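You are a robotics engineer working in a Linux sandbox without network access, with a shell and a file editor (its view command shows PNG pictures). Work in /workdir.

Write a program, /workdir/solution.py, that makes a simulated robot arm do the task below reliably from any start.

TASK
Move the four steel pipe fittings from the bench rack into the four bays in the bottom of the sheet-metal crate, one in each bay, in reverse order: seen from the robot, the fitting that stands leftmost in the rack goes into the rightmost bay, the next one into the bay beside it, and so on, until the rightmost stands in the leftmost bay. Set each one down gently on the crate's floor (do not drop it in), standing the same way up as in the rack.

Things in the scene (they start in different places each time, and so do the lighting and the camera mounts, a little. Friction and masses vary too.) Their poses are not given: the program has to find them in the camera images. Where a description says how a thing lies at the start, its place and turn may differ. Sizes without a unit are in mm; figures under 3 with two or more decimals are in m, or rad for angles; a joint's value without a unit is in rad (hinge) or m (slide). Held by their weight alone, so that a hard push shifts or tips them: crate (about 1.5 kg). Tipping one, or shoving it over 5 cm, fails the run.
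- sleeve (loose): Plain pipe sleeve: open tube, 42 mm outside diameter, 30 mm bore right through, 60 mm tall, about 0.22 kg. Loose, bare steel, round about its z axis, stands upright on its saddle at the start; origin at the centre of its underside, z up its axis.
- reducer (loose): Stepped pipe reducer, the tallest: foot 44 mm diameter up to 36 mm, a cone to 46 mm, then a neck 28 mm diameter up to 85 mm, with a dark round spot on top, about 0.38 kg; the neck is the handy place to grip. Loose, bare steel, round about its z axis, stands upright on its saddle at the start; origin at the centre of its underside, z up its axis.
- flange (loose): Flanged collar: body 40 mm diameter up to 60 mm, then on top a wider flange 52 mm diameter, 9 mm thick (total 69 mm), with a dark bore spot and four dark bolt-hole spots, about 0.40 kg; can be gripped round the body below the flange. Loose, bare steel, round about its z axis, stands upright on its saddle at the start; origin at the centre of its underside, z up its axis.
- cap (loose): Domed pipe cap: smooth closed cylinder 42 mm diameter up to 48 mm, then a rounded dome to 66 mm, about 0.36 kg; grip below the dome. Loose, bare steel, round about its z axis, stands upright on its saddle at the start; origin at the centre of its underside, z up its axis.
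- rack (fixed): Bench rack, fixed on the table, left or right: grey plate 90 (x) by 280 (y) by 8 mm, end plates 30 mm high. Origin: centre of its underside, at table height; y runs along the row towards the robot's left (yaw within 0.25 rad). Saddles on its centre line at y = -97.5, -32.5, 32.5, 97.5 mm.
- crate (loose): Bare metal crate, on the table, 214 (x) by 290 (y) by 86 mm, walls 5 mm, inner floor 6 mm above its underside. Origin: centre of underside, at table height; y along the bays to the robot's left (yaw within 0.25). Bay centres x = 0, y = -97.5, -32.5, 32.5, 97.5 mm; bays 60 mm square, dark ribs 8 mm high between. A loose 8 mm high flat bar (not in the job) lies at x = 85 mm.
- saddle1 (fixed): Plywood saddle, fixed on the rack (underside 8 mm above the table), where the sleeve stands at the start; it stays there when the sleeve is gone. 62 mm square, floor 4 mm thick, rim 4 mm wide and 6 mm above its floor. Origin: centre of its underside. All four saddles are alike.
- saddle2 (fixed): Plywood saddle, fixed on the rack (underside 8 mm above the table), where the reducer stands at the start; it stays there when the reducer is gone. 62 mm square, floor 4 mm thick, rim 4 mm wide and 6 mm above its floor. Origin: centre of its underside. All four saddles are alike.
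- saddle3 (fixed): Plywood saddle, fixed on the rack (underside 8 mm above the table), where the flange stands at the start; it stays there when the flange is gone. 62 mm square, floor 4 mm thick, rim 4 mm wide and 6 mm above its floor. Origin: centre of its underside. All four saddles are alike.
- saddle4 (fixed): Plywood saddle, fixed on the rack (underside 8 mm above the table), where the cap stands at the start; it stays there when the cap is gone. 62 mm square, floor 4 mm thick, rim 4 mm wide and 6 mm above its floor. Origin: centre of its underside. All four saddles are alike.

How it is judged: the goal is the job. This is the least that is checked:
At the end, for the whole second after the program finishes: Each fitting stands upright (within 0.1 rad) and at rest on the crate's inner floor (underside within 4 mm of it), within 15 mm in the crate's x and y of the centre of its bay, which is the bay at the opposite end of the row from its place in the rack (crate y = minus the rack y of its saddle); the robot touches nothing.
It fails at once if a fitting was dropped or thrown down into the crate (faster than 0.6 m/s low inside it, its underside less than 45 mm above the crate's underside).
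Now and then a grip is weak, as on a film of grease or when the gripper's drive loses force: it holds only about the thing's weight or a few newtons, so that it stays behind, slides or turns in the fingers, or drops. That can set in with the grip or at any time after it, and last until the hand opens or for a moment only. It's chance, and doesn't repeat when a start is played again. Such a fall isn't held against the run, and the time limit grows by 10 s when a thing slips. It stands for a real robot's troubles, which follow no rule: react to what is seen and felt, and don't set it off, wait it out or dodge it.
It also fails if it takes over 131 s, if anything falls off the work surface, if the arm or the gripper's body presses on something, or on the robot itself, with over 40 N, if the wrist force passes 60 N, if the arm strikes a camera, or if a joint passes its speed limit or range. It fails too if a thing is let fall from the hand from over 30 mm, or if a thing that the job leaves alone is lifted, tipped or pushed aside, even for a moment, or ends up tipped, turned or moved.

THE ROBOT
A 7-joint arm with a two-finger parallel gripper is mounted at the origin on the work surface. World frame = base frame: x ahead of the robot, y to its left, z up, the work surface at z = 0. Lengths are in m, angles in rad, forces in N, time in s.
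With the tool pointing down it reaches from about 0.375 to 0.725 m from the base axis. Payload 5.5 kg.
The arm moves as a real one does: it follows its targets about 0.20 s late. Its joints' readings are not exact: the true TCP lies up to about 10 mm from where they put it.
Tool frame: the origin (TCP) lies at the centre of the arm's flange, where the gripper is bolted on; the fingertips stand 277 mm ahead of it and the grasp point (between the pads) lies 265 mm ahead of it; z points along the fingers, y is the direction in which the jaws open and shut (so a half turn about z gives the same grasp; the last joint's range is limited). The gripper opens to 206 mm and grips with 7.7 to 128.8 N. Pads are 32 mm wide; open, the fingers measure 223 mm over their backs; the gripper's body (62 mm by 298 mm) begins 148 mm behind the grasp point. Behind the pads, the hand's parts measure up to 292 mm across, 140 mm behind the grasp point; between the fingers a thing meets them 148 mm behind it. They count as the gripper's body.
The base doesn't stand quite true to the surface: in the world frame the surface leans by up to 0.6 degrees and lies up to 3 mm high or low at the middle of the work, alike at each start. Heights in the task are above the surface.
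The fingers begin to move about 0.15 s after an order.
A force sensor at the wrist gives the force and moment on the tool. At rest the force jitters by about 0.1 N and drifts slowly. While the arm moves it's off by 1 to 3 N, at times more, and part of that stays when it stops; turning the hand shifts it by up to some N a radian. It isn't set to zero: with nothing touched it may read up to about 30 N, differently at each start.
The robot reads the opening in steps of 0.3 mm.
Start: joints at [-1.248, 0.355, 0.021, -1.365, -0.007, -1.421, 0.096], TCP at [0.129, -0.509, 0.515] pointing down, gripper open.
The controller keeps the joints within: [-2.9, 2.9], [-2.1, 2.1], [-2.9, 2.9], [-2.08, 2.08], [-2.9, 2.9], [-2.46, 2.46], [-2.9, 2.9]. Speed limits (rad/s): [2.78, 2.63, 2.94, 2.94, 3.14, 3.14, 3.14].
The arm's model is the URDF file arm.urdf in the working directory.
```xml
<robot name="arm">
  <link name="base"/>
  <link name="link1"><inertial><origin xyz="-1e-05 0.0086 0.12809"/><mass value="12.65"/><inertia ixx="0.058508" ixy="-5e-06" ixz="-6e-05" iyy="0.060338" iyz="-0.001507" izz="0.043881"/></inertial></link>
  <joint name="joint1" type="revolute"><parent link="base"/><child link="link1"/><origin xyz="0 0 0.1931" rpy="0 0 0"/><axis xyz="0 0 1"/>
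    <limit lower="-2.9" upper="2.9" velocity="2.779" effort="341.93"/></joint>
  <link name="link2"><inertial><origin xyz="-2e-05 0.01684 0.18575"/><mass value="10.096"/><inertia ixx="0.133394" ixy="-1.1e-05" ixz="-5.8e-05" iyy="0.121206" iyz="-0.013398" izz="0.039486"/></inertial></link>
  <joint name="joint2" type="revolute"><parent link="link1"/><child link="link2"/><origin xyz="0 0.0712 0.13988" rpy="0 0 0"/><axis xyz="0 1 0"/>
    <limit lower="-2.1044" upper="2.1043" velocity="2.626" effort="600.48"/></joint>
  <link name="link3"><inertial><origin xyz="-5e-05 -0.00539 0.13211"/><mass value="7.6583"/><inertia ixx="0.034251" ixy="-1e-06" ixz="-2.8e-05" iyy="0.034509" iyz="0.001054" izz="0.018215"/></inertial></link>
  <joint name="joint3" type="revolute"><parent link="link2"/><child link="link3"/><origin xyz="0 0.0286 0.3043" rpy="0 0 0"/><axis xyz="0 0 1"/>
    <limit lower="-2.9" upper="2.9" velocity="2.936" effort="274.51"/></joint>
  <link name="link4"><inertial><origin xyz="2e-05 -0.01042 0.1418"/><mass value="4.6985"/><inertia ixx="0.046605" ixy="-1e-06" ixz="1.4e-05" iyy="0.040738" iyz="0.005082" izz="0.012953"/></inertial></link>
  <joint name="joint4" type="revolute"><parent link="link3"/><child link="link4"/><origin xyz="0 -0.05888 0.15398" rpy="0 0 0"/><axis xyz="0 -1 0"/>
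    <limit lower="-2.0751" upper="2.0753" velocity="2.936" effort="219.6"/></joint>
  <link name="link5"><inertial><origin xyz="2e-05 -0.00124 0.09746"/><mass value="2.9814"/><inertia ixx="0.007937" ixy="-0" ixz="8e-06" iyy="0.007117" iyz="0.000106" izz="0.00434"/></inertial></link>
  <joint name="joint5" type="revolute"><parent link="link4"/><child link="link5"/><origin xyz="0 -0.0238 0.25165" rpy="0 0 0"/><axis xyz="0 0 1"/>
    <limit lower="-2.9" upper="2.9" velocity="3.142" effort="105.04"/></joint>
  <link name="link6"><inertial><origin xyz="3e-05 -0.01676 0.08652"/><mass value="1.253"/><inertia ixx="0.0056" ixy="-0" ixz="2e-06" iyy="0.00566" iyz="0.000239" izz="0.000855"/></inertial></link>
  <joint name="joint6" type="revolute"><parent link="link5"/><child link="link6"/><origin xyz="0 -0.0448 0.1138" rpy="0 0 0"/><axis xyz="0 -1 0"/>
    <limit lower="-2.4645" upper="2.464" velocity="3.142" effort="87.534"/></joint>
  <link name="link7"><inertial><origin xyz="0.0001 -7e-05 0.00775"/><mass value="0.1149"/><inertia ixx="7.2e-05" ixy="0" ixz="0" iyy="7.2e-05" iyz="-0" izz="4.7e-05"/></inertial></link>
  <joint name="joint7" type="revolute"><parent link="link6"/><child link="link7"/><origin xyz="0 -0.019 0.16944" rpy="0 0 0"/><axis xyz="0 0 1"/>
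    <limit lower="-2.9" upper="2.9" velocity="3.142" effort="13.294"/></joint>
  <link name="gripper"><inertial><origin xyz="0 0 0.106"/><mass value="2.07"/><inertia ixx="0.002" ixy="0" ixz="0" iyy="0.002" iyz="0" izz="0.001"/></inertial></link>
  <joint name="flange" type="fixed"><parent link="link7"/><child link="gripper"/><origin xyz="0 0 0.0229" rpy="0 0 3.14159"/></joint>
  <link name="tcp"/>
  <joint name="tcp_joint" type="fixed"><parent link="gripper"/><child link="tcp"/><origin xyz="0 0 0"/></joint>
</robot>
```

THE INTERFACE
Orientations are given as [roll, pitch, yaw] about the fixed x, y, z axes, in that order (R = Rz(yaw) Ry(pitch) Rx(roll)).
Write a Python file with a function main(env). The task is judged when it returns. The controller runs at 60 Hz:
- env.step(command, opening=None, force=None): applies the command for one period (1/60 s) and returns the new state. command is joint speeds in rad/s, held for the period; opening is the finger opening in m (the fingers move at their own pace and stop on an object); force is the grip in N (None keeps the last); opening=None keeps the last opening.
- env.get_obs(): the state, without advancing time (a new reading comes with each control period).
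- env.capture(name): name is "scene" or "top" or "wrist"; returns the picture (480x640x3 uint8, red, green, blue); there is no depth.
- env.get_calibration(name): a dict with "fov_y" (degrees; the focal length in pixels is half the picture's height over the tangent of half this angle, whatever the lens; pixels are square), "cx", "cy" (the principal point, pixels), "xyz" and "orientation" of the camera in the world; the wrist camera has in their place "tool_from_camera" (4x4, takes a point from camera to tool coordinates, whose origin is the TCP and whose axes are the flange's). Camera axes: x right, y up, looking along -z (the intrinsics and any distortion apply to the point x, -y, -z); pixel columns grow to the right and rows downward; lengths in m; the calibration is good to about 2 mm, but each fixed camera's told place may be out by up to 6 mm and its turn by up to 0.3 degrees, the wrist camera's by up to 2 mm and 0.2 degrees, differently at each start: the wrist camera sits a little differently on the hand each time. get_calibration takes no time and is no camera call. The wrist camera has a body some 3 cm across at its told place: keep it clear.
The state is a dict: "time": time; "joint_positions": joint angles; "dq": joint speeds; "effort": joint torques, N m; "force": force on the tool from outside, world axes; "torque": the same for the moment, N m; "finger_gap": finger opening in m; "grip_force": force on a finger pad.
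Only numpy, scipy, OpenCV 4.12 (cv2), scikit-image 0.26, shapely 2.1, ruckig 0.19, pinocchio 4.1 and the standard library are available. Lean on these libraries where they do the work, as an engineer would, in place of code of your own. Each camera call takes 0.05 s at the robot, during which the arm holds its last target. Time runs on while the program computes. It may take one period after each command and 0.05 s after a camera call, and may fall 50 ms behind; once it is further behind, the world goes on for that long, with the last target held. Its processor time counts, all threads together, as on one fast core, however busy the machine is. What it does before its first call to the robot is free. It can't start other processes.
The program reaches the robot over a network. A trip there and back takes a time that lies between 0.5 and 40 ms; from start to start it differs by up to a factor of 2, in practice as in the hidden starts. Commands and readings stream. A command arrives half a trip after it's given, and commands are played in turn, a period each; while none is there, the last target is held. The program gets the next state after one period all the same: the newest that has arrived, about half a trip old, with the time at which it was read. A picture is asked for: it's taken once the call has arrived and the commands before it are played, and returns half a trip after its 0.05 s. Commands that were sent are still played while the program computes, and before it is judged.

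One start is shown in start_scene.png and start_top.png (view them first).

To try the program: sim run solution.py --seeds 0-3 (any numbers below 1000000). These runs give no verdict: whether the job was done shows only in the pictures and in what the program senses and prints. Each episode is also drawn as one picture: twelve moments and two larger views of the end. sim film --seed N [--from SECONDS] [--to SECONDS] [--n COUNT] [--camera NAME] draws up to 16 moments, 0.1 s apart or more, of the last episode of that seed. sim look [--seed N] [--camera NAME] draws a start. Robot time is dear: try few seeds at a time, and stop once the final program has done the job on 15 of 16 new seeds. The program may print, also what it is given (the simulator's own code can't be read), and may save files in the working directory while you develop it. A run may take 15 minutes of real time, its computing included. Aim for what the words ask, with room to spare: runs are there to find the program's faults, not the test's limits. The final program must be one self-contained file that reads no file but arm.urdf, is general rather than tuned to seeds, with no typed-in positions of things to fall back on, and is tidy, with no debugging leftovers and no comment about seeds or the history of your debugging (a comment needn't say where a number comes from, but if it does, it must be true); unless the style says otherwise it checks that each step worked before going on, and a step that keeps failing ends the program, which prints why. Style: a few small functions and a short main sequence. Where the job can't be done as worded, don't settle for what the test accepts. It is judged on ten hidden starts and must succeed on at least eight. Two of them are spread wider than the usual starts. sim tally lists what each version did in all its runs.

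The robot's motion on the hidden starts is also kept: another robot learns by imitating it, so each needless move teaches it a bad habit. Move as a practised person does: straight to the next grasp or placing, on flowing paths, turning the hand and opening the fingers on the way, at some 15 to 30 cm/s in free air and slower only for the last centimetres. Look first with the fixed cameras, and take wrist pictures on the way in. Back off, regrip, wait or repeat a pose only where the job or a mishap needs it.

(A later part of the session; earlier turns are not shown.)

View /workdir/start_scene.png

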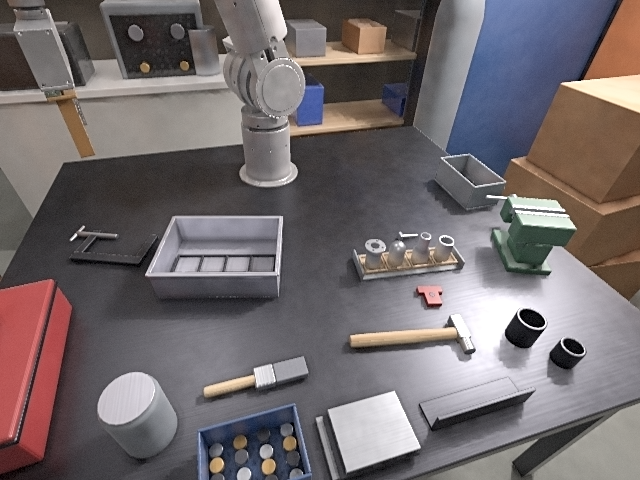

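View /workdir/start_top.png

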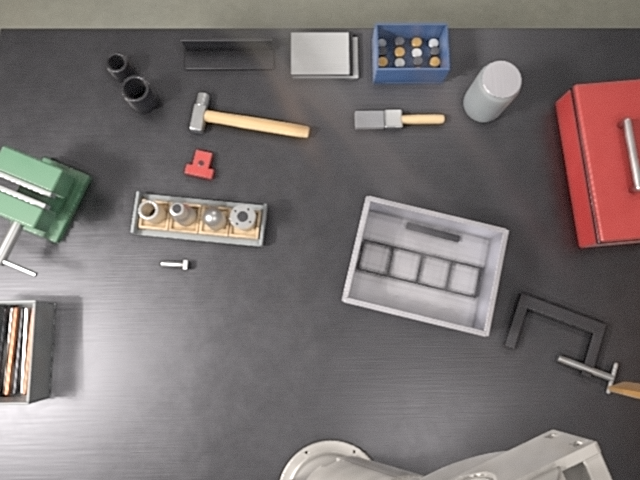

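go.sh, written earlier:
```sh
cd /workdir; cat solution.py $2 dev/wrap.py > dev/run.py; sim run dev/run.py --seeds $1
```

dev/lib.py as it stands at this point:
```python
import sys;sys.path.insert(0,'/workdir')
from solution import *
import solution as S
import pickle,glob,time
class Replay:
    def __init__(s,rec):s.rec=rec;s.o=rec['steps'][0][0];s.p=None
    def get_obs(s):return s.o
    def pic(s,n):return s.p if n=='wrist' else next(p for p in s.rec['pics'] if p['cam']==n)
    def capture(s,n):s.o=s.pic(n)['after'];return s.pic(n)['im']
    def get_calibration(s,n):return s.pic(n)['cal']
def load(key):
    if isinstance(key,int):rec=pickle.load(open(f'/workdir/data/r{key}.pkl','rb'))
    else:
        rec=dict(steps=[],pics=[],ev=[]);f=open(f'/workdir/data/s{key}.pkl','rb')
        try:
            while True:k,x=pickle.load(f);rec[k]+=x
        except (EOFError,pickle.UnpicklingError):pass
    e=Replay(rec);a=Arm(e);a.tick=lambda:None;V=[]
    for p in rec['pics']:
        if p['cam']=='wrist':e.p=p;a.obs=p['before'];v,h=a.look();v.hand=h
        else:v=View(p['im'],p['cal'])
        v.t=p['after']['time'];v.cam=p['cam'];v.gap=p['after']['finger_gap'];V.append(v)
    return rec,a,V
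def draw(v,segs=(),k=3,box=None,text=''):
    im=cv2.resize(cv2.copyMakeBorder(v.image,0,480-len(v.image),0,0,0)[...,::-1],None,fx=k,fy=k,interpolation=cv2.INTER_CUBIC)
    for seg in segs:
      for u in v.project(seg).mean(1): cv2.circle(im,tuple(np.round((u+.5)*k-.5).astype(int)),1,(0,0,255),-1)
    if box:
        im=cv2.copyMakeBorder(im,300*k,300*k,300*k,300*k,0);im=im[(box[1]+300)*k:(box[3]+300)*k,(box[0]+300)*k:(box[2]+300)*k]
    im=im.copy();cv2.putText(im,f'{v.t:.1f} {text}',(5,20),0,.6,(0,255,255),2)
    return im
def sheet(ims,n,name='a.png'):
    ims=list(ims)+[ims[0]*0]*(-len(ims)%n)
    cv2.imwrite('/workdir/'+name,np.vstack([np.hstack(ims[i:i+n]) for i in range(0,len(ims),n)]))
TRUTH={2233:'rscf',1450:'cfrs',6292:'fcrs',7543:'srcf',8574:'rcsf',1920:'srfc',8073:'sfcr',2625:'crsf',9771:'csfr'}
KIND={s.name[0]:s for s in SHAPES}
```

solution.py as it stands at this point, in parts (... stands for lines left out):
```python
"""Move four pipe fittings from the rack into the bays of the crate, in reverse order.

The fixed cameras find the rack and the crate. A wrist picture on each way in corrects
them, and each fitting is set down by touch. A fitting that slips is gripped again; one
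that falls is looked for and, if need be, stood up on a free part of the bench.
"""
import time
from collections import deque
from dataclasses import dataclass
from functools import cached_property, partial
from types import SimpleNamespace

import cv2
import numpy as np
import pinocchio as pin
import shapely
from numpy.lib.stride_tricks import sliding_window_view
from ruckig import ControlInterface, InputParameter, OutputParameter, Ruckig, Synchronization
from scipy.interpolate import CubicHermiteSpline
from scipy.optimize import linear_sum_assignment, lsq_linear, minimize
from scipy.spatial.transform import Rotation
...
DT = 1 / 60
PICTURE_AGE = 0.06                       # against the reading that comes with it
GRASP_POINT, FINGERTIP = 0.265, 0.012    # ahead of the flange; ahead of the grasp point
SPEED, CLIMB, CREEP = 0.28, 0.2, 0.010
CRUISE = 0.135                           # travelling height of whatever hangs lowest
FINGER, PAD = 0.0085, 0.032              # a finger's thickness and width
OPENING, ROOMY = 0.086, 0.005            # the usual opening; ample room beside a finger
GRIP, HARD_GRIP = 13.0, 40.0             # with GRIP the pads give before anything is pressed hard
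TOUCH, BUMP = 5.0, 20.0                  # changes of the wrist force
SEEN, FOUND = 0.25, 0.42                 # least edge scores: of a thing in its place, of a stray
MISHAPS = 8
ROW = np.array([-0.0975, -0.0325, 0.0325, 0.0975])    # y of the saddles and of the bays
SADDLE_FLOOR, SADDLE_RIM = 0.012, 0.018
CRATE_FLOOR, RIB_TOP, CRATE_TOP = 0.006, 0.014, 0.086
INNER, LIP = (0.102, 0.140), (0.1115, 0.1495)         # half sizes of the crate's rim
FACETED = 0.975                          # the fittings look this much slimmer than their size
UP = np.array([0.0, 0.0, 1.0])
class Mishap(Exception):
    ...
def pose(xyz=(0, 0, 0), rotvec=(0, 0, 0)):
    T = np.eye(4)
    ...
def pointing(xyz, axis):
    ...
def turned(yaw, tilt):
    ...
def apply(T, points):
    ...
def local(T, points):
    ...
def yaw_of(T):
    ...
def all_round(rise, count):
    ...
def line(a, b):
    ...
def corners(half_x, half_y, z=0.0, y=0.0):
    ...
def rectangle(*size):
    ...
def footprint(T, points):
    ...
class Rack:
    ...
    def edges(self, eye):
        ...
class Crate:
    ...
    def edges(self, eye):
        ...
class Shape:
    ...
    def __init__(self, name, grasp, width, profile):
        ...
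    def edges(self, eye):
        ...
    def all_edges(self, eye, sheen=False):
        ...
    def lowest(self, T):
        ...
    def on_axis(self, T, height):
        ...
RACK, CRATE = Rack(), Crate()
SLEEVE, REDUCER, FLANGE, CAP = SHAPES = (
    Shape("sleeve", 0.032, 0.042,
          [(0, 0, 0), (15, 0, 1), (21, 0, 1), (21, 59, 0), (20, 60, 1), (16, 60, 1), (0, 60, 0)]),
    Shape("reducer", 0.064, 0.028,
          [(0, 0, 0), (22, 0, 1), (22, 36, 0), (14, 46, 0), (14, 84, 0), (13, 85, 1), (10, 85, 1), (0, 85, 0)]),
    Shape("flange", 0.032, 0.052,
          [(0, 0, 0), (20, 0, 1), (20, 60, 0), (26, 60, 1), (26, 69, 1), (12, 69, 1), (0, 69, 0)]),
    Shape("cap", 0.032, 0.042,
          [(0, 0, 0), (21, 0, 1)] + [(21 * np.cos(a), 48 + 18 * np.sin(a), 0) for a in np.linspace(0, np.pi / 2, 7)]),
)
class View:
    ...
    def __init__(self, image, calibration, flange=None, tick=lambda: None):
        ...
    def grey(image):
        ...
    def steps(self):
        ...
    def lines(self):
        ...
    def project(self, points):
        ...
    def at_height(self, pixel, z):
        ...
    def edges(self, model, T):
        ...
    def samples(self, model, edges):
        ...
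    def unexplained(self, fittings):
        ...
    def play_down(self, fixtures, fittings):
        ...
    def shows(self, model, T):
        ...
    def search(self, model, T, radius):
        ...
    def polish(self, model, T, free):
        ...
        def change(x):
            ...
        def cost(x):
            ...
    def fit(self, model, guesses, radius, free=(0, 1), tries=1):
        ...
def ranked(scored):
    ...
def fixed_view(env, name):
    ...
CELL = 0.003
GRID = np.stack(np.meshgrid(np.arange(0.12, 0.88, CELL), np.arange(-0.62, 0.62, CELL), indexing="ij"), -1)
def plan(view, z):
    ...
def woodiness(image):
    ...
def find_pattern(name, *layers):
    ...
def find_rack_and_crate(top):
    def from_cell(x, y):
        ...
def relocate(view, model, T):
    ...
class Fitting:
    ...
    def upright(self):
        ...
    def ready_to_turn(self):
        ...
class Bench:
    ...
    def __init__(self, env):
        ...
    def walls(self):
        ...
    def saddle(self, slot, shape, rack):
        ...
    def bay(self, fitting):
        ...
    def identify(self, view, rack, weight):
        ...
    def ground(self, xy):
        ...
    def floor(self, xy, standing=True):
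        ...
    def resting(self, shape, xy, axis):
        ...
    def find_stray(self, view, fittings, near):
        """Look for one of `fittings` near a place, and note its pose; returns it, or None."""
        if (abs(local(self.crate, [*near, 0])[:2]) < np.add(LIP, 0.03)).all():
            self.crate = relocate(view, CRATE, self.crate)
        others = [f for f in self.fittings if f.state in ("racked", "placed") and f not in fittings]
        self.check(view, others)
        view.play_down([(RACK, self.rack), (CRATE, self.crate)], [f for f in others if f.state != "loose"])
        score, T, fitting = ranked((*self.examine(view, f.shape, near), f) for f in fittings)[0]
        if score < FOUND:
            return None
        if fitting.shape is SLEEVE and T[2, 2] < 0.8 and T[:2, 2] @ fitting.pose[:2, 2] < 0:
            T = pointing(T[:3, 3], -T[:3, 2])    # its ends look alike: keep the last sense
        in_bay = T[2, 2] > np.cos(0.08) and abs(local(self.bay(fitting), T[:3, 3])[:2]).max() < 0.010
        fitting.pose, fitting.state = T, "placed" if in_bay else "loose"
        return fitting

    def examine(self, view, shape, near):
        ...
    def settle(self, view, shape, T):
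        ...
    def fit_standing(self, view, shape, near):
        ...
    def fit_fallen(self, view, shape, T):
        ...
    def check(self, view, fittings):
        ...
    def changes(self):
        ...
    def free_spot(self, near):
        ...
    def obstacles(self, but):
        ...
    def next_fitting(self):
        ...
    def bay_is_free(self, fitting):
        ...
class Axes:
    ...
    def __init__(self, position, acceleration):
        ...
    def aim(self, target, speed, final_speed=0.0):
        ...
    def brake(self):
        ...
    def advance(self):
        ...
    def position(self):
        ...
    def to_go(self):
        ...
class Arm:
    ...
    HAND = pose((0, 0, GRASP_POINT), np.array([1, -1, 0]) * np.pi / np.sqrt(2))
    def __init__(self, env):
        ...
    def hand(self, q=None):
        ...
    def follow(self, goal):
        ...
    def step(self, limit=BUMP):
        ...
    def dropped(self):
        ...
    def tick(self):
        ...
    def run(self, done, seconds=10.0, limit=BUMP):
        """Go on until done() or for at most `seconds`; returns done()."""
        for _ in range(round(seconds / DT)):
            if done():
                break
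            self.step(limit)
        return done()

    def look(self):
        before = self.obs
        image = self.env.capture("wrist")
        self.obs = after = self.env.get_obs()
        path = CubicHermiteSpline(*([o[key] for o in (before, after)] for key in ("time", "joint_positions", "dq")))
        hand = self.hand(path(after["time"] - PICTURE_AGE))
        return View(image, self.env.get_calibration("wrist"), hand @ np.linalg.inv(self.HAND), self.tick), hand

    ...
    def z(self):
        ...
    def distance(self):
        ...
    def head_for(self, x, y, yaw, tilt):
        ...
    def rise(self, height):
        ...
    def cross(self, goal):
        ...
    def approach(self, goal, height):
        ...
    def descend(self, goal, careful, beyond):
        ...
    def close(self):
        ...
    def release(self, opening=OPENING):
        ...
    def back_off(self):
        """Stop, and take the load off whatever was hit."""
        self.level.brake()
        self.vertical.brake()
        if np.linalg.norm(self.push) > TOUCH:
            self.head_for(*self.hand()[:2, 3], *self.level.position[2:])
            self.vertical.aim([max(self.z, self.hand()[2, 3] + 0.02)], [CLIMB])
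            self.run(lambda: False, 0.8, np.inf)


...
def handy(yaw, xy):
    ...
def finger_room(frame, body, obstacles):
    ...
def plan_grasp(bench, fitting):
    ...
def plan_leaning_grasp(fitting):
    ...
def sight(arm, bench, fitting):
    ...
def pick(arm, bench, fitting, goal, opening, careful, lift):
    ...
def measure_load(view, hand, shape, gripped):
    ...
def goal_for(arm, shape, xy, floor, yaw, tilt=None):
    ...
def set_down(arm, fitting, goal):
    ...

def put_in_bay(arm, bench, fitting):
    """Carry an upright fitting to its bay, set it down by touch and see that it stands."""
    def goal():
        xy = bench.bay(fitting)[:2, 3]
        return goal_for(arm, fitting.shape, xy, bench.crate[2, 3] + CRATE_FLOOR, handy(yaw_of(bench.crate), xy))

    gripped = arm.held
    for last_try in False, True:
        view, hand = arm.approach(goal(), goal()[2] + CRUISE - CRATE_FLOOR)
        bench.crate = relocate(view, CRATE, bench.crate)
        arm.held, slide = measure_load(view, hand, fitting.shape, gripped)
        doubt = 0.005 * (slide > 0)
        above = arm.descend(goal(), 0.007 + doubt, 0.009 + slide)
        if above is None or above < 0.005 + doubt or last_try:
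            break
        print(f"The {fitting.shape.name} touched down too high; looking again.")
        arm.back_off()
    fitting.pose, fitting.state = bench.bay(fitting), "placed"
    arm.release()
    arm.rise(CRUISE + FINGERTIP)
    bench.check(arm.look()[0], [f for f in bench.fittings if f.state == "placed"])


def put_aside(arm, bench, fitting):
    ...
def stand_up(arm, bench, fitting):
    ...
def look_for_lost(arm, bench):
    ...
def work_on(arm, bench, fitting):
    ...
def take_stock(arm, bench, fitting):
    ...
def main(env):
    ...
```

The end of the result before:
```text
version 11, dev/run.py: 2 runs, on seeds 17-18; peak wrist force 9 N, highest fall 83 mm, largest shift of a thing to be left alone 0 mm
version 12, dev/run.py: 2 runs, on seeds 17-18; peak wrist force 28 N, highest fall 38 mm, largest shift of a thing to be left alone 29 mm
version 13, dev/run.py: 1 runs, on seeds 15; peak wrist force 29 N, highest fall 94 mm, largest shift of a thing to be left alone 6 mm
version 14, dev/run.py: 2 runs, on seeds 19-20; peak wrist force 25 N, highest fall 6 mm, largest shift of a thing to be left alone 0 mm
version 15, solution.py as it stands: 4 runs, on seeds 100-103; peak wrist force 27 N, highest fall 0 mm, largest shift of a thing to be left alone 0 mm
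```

```bash
cd /workdir && sim film --seed 100 --from 4 --to 11.5 --n 12 --camera wrist; sim film --seed 17 --from 4.5 --to 21 --n 12 --camera top
```

```text
picture: /workdir/pics/part_3_100.png
picture: /workdir/pics/part_4_17.png
```

View /workdir/pics/part_3_100.png

View /workdir/pics/part_4_17.png

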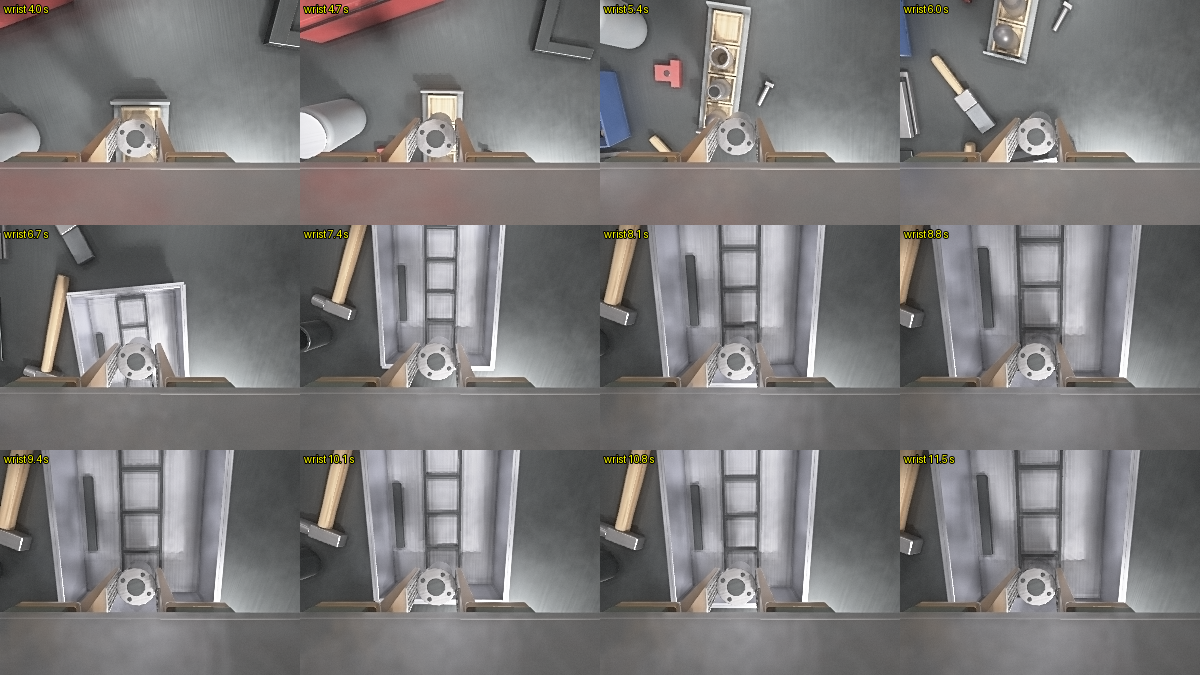

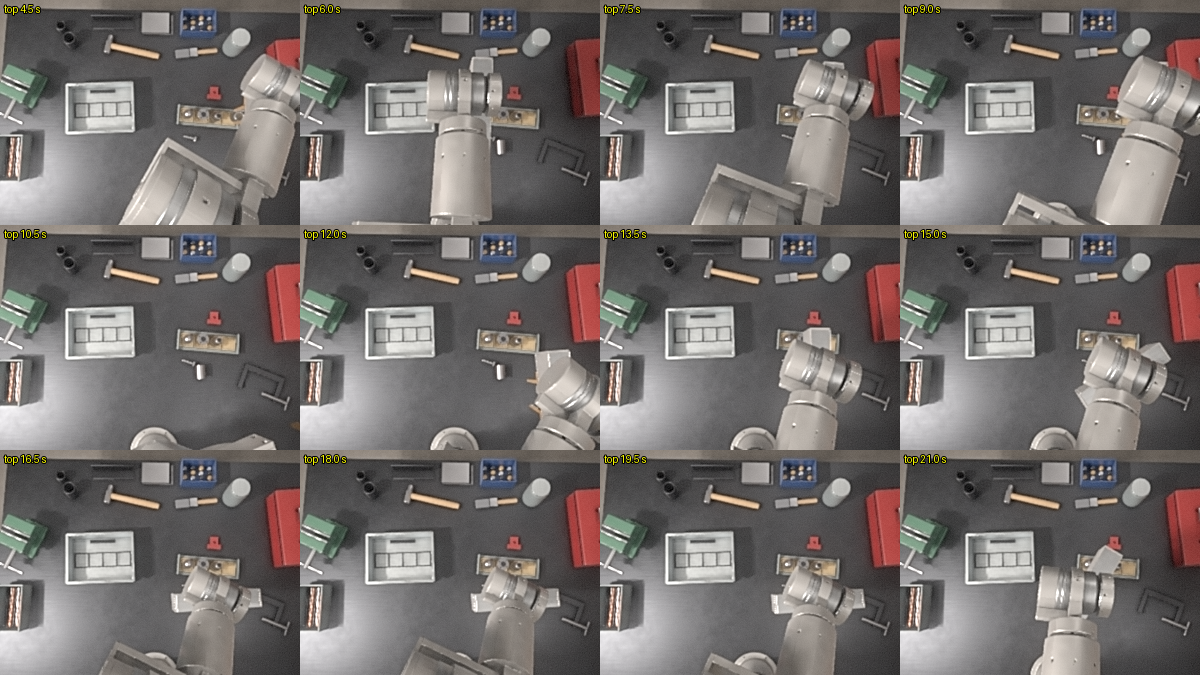

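```bash
cd /workdir && cat > dev/g.py <<'E'

_rel = relocate
def relocate(view, model, T):
    R = _rel(view, model, T); print('   ', type(model).__name__, np.round(R[:3, 3] * 1e3, 1)); return R
E
bash dev/go.sh 100 dev/g.py
```

```text
seed 100: ran (38.37 s, 0.08 s of it while the program computed)
  peaks (forces smoothed over 0.04 s; joint_speed as a share of its limit): {'wrist_N': 27.16, 'joint_speed': 0.25}
  printed:
    rec 1926
        Rack [ 635.6 -243.6   -4.9]
        Crate [589.  245.5  -6.2]
      7.5 measure_load: flange slide 0.0 [0.5 0.5] from [0.5 0.5]
      9.2 descend: 1.7 xyerr [0.6 0.3]
      10.0 check: flange 0.71 [1.4 1.7]
        Rack [ 634.7 -246.    -6.9]
        Crate [589.1 248.8  -6.4]
      17.2 measure_load: sleeve slide 0.0 [ 2.6 -3.6] from [ 0.7 -3.6]
      19.1 descend: -0.2 xyerr [0.6 0.2]
      19.9 check: sleeve 0.76 [1.4 0.5]
        Rack [ 633.8 -244.6   -6.3]
        Crate [589.5 247.1  -6.8]
      26.1 measure_load: reducer slide 0.0 [  2.6 -22.2] from [  1.2 -22.2]
      27.8 descend: 1.6 xyerr [0.7 0.2]
      28.4 check: reducer 0.68 [1.4 0.8]
        Rack [ 633.4 -246.3   -5.8]
        Crate [588.4 252.4  -6.6]
      33.9 measure_load: cap slide 0.0 [ 5.2 -0.5] from [ 1.  -0.4]
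      35.7 descend: 1.3 xyerr [0.7 0.1]
      36.6 check: cap 0.49 [2.1 1.6]
    All four stand in their bays.
seed 100 drawn, picture: /workdir/pics/film_37_100.png
1 run
```

```bash
cd /workdir && cat > dev/t28.py <<'E'
from lib import *
import os
res=[]
for fn in sorted(glob.glob('data/s*.pkl')):
    key=os.path.basename(fn)[1:-4];rec,a,V=load(key);S=rec['steps']
    F=np.array([o['force'][2] for o,_,_ in S]);z=np.array([a.hand(o['joint_positions'])[2,3] for o,_,_ in S]);op=np.array([x for _,_,x in S])
    push=np.array([F[i]-np.median(F[max(0,i-60):max(i,1)]) for i in range(len(F))])
    for i in range(100,len(S)-20):
        if op[i-1]==0 and op[i]>0.08 and z[i]<.085 and push[i-1]>4.5:
            free=[j for j in range(i-110,i) if .002<z[j]-z[i]<.03]
            if free:res.append((round(push[free].max(),1),round(push[i:i+12].max())))
r=np.array(res);print(len(r),'free-air push max',np.sort(r[:,0])[::-1][:12],'median',np.median(r[:,0]));print('peak after touch',np.sort(r[:,1]))
E
python3 dev/t28.py
```

```text
63 free-air push max [1.5 1.4 1.3 1.1 1.1 1.1 1.1 1.  1.  1.  0.9 0.9] median 0.7
peak after touch [10. 14. 15. 17. 17. 18. 18. 18. 19. 20. 20. 20. 20. 21. 21. 22. 22. 23.
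 23. 23. 24. 24. 25. 25. 25. 25. 25. 26. 26. 26. 26. 26. 26. 27. 27. 27.
 27. 27. 27. 28. 28. 29. 29. 29. 29. 30. 30. 31. 31. 31. 31. 31. 32. 32.
 32. 32. 32. 32. 33. 33. 33. 33. 47.]
```

```bash
cd /workdir && python3 - <<'E'
s=open('solution.py').read()
a=s.index("    gripped = arm.held\n    for last_try");b=s.index('    fitting.pose, fitting.state = bench.bay(fitting), "placed"')
s=s[:a]+'''    gripped = arm.held
    view, hand = arm.approach(goal(), goal()[2] + CRUISE - CRATE_FLOOR)
    bench.crate = relocate(view, CRATE, bench.crate)
    arm.held, slide = measure_load(view, hand, fitting.shape, gripped)
    doubt = 0.005 * (slide > 0)
    above = arm.descend(goal(), 0.007 + doubt, 0.009 + slide)
    if above is not None and above > 0.012 + doubt:
        arm.held = gripped    # the touch may have pushed it back up
        raise Mishap("it touched down too high")
'''+s[b:]
open('solution.py','w').write(s)
E
sed -n '/^def put_in_bay/,$p' solution.py; awk 'length>120' solution.py
```

```text
def put_in_bay(arm, bench, fitting):
    """Carry an upright fitting to its bay, set it down by touch and see that it stands."""
    def goal():
        xy = bench.bay(fitting)[:2, 3]
        return goal_for(arm, fitting.shape, xy, bench.crate[2, 3] + CRATE_FLOOR, handy(yaw_of(bench.crate), xy))

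    gripped = arm.held
    view, hand = arm.approach(goal(), goal()[2] + CRUISE - CRATE_FLOOR)
    bench.crate = relocate(view, CRATE, bench.crate)
    arm.held, slide = measure_load(view, hand, fitting.shape, gripped)
    doubt = 0.005 * (slide > 0)
    above = arm.descend(goal(), 0.007 + doubt, 0.009 + slide)
    if above is not None and above > 0.012 + doubt:
        arm.held = gripped    # the touch may have pushed it back up
        raise Mishap("it touched down too high")
    fitting.pose, fitting.state = bench.bay(fitting), "placed"
    arm.release()
    arm.rise(CRUISE + FINGERTIP)
    bench.check(arm.look()[0], [f for f in bench.fittings if f.state == "placed"])


def put_aside(arm, bench, fitting):
    """Carry a fitting to a free spot. A lying one is laid across the arm's reach, ready to
    be stood up; one that stands on its head is tipped over."""
    xy, bearing = bench.free_spot(fitting.pose[:2, 3])
    yaw = bearing + (np.pi / 2 if abs(arm.held[0, 2]) > 0.7 else 0.0)
    tilt = None if arm.held[2, 2] > 0.8 else 0.85 if arm.held[2, 2] < -0.8 else 0.0
    goal = goal_for(arm, fitting.shape, xy, bench.floor(xy), yaw, tilt)
    arm.rise(goal[2] + CRUISE)
    arm.cross(goal)
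    set_down(arm, fitting, goal)
    fitting.laid_out = True


def stand_up(arm, bench, fitting):
    """Give a lying fitting a quarter turn where it lies."""
    goal = plan_leaning_grasp(fitting)
    pick(arm, bench, fitting, goal, OPENING, careful=0.015, lift=0.04)
    xy, fitting.laid_out = fitting.pose[:2, 3], False
    set_down(arm, fitting, goal_for(arm, fitting.shape, xy, bench.floor(xy), goal[3]))


def look_for_lost(arm, bench):
    """Clear the top camera's view, then look closely at what has changed on the bench."""
    arm.rise(arm.home[2])
    arm.opening = OPENING
    arm.cross(arm.home)
    arm.run(lambda: np.linalg.norm(arm.hand()[:3, 3] - arm.home[:3]) < 0.005, 2.0)
    bench.top = fixed_view(arm.env, "top")
    saddles = [bench.saddle(f.slot, f.shape, bench.rack)[:2, 3] for f in bench.fittings if f.state == "lost"]
    for xy in bench.changes() + saddles:    # back on its saddle, it would show no change
        view, _ = arm.approach((*xy, 0, handy(0.0, xy), 0), CRUISE + 0.04)
        if fitting := bench.find_stray(view, [f for f in bench.fittings if f.state == "lost"], xy):
            return fitting
    raise Mishap("it is nowhere to be seen within reach")


def work_on(arm, bench, fitting):
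    """Take the next step with a fitting; without mishaps, that is from saddle to bay."""
    if fitting.state == "lost":
        fitting = look_for_lost(arm, bench)
    elif arm.held is None:
        sight(arm, bench, fitting)
    if fitting.state == "placed":
        return
    if arm.held is None:
        if fitting.ready_to_turn:
            return stand_up(arm, bench, fitting)
        pick(arm, bench, fitting, *plan_grasp(bench, fitting), lift=CRUISE - CRATE_FLOOR)
    if arm.held[2, 2] > 0.8 and bench.bay_is_free(fitting):
        put_in_bay(arm, bench, fitting)
    else:
        put_aside(arm, bench, fitting)


def take_stock(arm, bench, fitting):
    """After a mishap, stop; and if the load is gone, note where to look for it."""
    if arm.dropped:
        (*xy, z), shape = arm.hand(arm.obs["joint_positions"] - 0.15 * arm.obs["dq"])[:3, 3], fitting.shape
        arm.held, arm.opening = None, OPENING
        fell = z - FINGERTIP - 2 * shape.half > bench.floor(xy) + 0.025
        if fell or np.linalg.norm(xy - fitting.pose[:2, 3]) > 0.02:
            forwards = *(bench.crate - bench.rack)[:2, 3], 0    # the way it tends to topple
            fitting.pose = bench.resting(shape, xy, forwards if fell else UP)
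            fitting.state, fitting.laid_out = "loose", False
    arm.back_off()


def main(env):
    arm, mishaps = Arm(env), 0
    try:
        bench = Bench(env)
    except Mishap as why:
        return print(f"Cannot start: {why}.")
    fitting = bench.next_fitting()
    while fitting and mishaps < MISHAPS:
        try:
            work_on(arm, bench, fitting)
        except Mishap as why:
            print(f"Trouble with the {fitting.shape.name} at {arm.obs['time']:.1f} s: {why}.")
            take_stock(arm, bench, fitting)
            mishaps += 1
        if arm.held is None:
            fitting = bench.next_fitting()
    arm.run(lambda: False, 0.5, np.inf)
    print(f"Giving up: too much trouble with the {fitting.shape.name}." if fitting else "All four stand in their bays.")
```

```bash
cd /workdir && python3 - <<'E'
s=open('solution.py').read()
def rep(a,b):
    global s
    assert s.count(a)==1,a
    s=s.replace(a,b)
rep("from collections import deque\n","from collections import deque\nfrom contextlib import suppress\n")
rep('''    def look(self):
        before''','''    def finish(self, seconds):
        """Let the move in hand run on, whatever is felt."""
        with suppress(Mishap):
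            self.run(lambda: False, seconds, np.inf)

    def look(self):
        before''')
rep("            self.run(lambda: False, 0.8, np.inf)\n","            self.finish(0.8)\n")
rep("    arm.run(lambda: False, 0.5, np.inf)\n","    arm.finish(0.5)\n")
rep('''        if fitting := bench.find_stray(view, [f for f in bench.fittings if f.state == "lost"], xy):
            return fitting
''','''        if bench.find_stray(view, lost, xy):
            return
''')
rep('''    saddles = [bench.saddle(f.slot, f.shape, bench.rack)[:2, 3] for f in bench.fittings if f.state == "lost"]
''','''    lost = [f for f in bench.fittings if f.state == "lost"]
    saddles = [bench.saddle(f.slot, f.shape, bench.rack)[:2, 3] for f in lost]
''')
rep('''        fitting = look_for_lost(arm, bench)
''','''        look_for_lost(arm, bench)
''')
rep('''    if fitting.state == "placed":
        return
''','''    if fitting.state in ("lost", "placed"):
        return
''')
rep('''and note its pose; returns it, or None."""''','''and note its pose; returns whether one is there."""''')
rep('''        if score < FOUND:
            return None
''','''        if score < FOUND:
            return False
''')
rep('''"placed" if in_bay else "loose"
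        return fitting
''','''"placed" if in_bay else "loose"
        return True
''')
open('solution.py','w').write(s)
E
awk 'length>120' solution.py; python3 -c "import solution" && cp solution.py dev/v13.py && sim run solution.py --seeds 104-107
```

```text
seed 104: ran (36.23 s, 0.09 s of it while the program computed)
  peaks (forces smoothed over 0.04 s; joint_speed as a share of its limit): {'wrist_N': 29.32, 'joint_speed': 0.26}
  printed:
    All four stand in their bays.
seed 105: ran (41.09 s, 0.17 s of it while the program computed)
  peaks (forces smoothed over 0.04 s; joint_speed as a share of its limit): {'wrist_N': 22.6, 'joint_speed': 0.22}
  printed:
    Trouble with the cap at 8.1 s: it touched down too high.
    All four stand in their bays.
seed 106: ran (38.78 s, 0.1 s of it while the program computed)
  peaks (forces smoothed over 0.04 s; joint_speed as a share of its limit): {'wrist_N': 20.68, 'joint_speed': 0.32}
  printed:
    All four stand in their bays.
seed 107: ran (39.33 s, 0.09 s of it while the program computed)
  peaks (forces smoothed over 0.04 s; joint_speed as a share of its limit): {'wrist_N': 29.48, 'joint_speed': 0.24}
  printed:
    Trouble with the reducer at 23.1 s: it slipped out of the fingers.
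    All four stand in their bays.
seed 104 drawn, picture: /workdir/pics/film_41_104.png
seed 105 drawn, picture: /workdir/pics/film_41_105.png
seed 106 drawn, picture: /workdir/pics/film_41_106.png
seed 107 drawn, picture: /workdir/pics/film_41_107.png
4 run
```

```bash
cd /workdir && sim film --seed 105 --from 3.4 --to 11 --n 16 --camera wrist
```

View /workdir/pics/film_41_105.png

```text
picture: /workdir/pics/part_5_105.png
```

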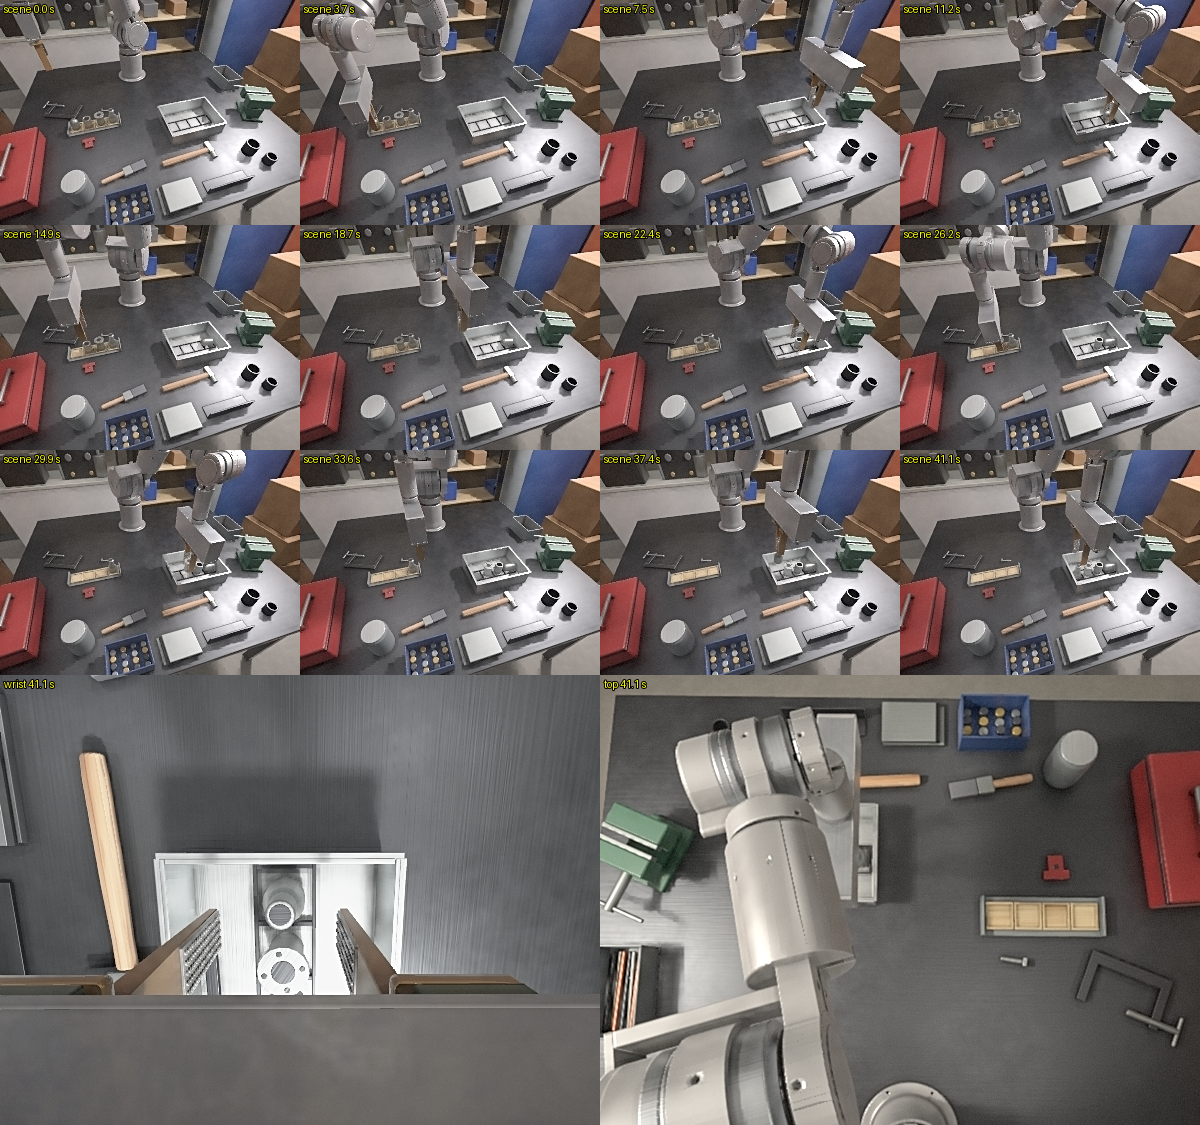

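View /workdir/pics/part_5_105.png

```bash
cd /workdir && sim film --seed 105 --from 11 --to 13 --n 4 --camera wrist; sim film --seed 105 --from 14.5 --to 15.5 --n 2 --camera top
```

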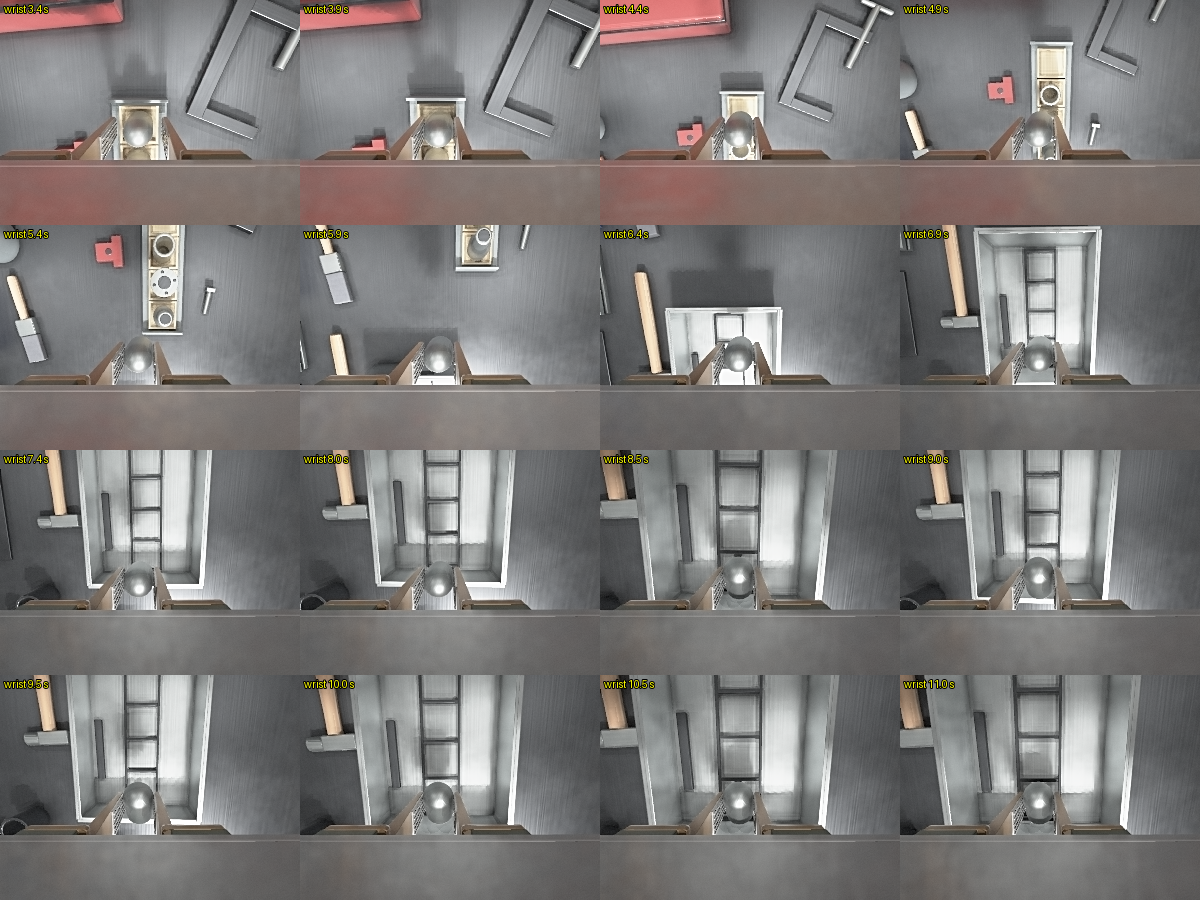

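```text
picture: /workdir/pics/part_6_105.png
picture: /workdir/pics/part_7_105.png
```

View /workdir/pics/part_6_105.png

View /workdir/pics/part_7_105.png

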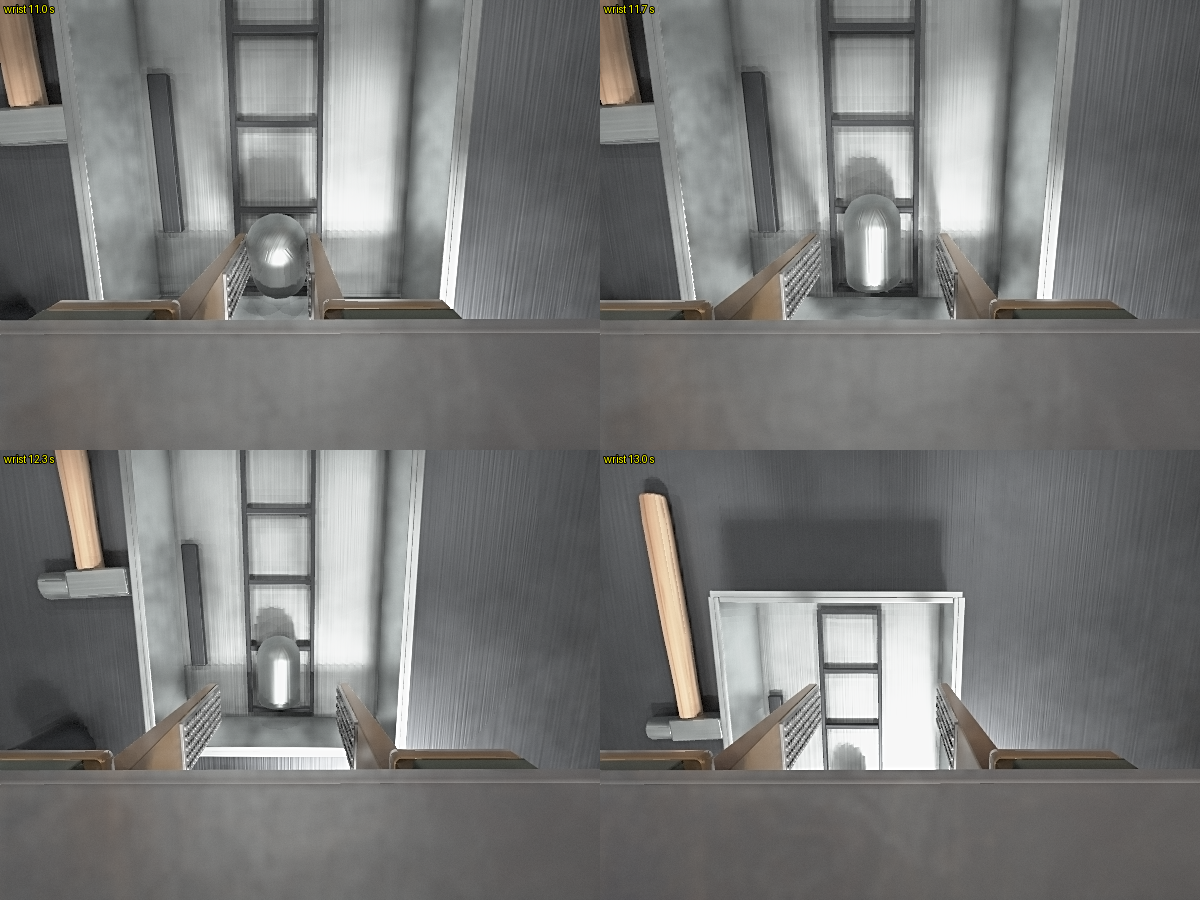

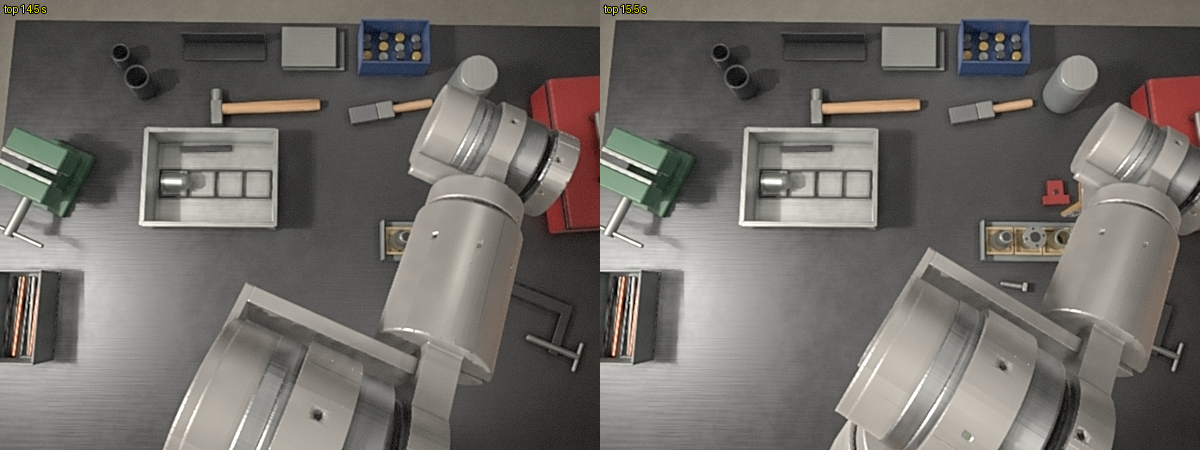

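```bash
cd /workdir && sim film --seed 105 --from 7.7 --to 8.8 --n 12 --camera wrist; sim film --seed 105 --from 3.5 --to 8.0 --n 4 --camera wrist
```

```text
picture: /workdir/pics/part_8_105.png
picture: /workdir/pics/part_9_105.png
```

View /workdir/pics/part_8_105.png

View /workdir/pics/part_9_105.png

```bash
cd /workdir && bash dev/go.sh 105 dev/g.py
```

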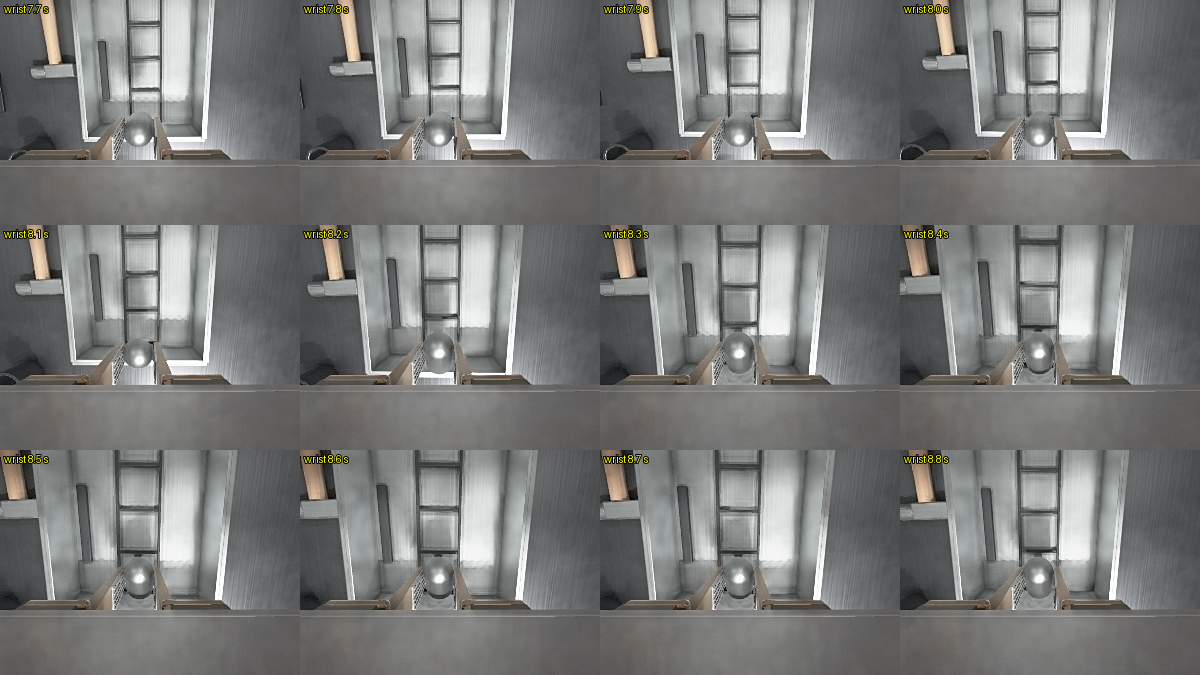

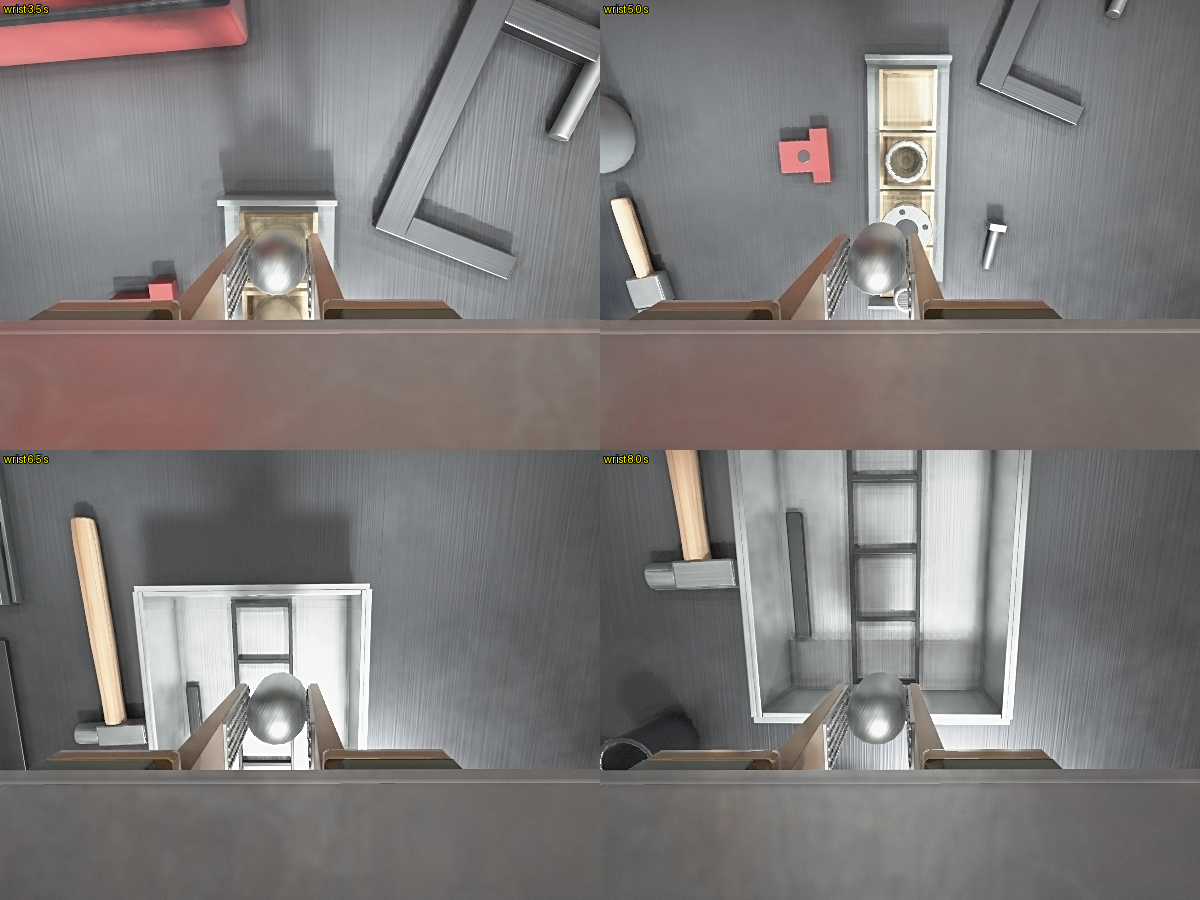

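```text
seed 105: ran (39.12 s, 0.12 s of it while the program computed)
  peaks (forces smoothed over 0.04 s; joint_speed as a share of its limit): {'wrist_N': 23.52, 'joint_speed': 0.22}
  printed:
    rec 7958
        Rack [ 475.2 -303.7   -4.4]
        Crate [608.8 194.3  -4.9]
      7.4 measure_load: cap slide 0.0 [-1.  -0.9] from [ 1.1 -0.9]
      9.5 descend: -1.2 xyerr [0.5 0.3]
      10.3 check: cap 0.50 [-0.5  0.5]
        Rack [ 473.7 -304.5   -4.7]
        Crate [609.  196.9  -6.2]
      17.6 measure_load: sleeve slide 0.0 [ 1.4 -3.4] from [ 0.7 -3.4]
      19.6 descend: -0.3 xyerr [0.6 0.2]
      20.4 check: sleeve 0.81 [-0.6  0.3]
        Rack [ 473.1 -305.    -4.8]
        Crate [609.2 197.2  -6.3]
      26.8 measure_load: flange slide 0.0 [1.2 1.3] from [0.6 1.3]
      28.6 descend: -0.4 xyerr [0.6 0.2]
      29.5 check: flange 0.60 [-0.7 -0.4]
        Rack [ 472.7 -305.6   -3.9]
        Crate [609.5 197.7  -6.5]
      34.9 measure_load: reducer slide 0.0 [  1.  -21.7] from [  0.3 -21.7]
      36.6 descend: 0.8 xyerr [0.6 0.1]
      37.3 check: reducer 0.71 [-0.1  0.6]
    All four stand in their bays.
seed 105 drawn, picture: /workdir/pics/film_42_105.png
1 run
```

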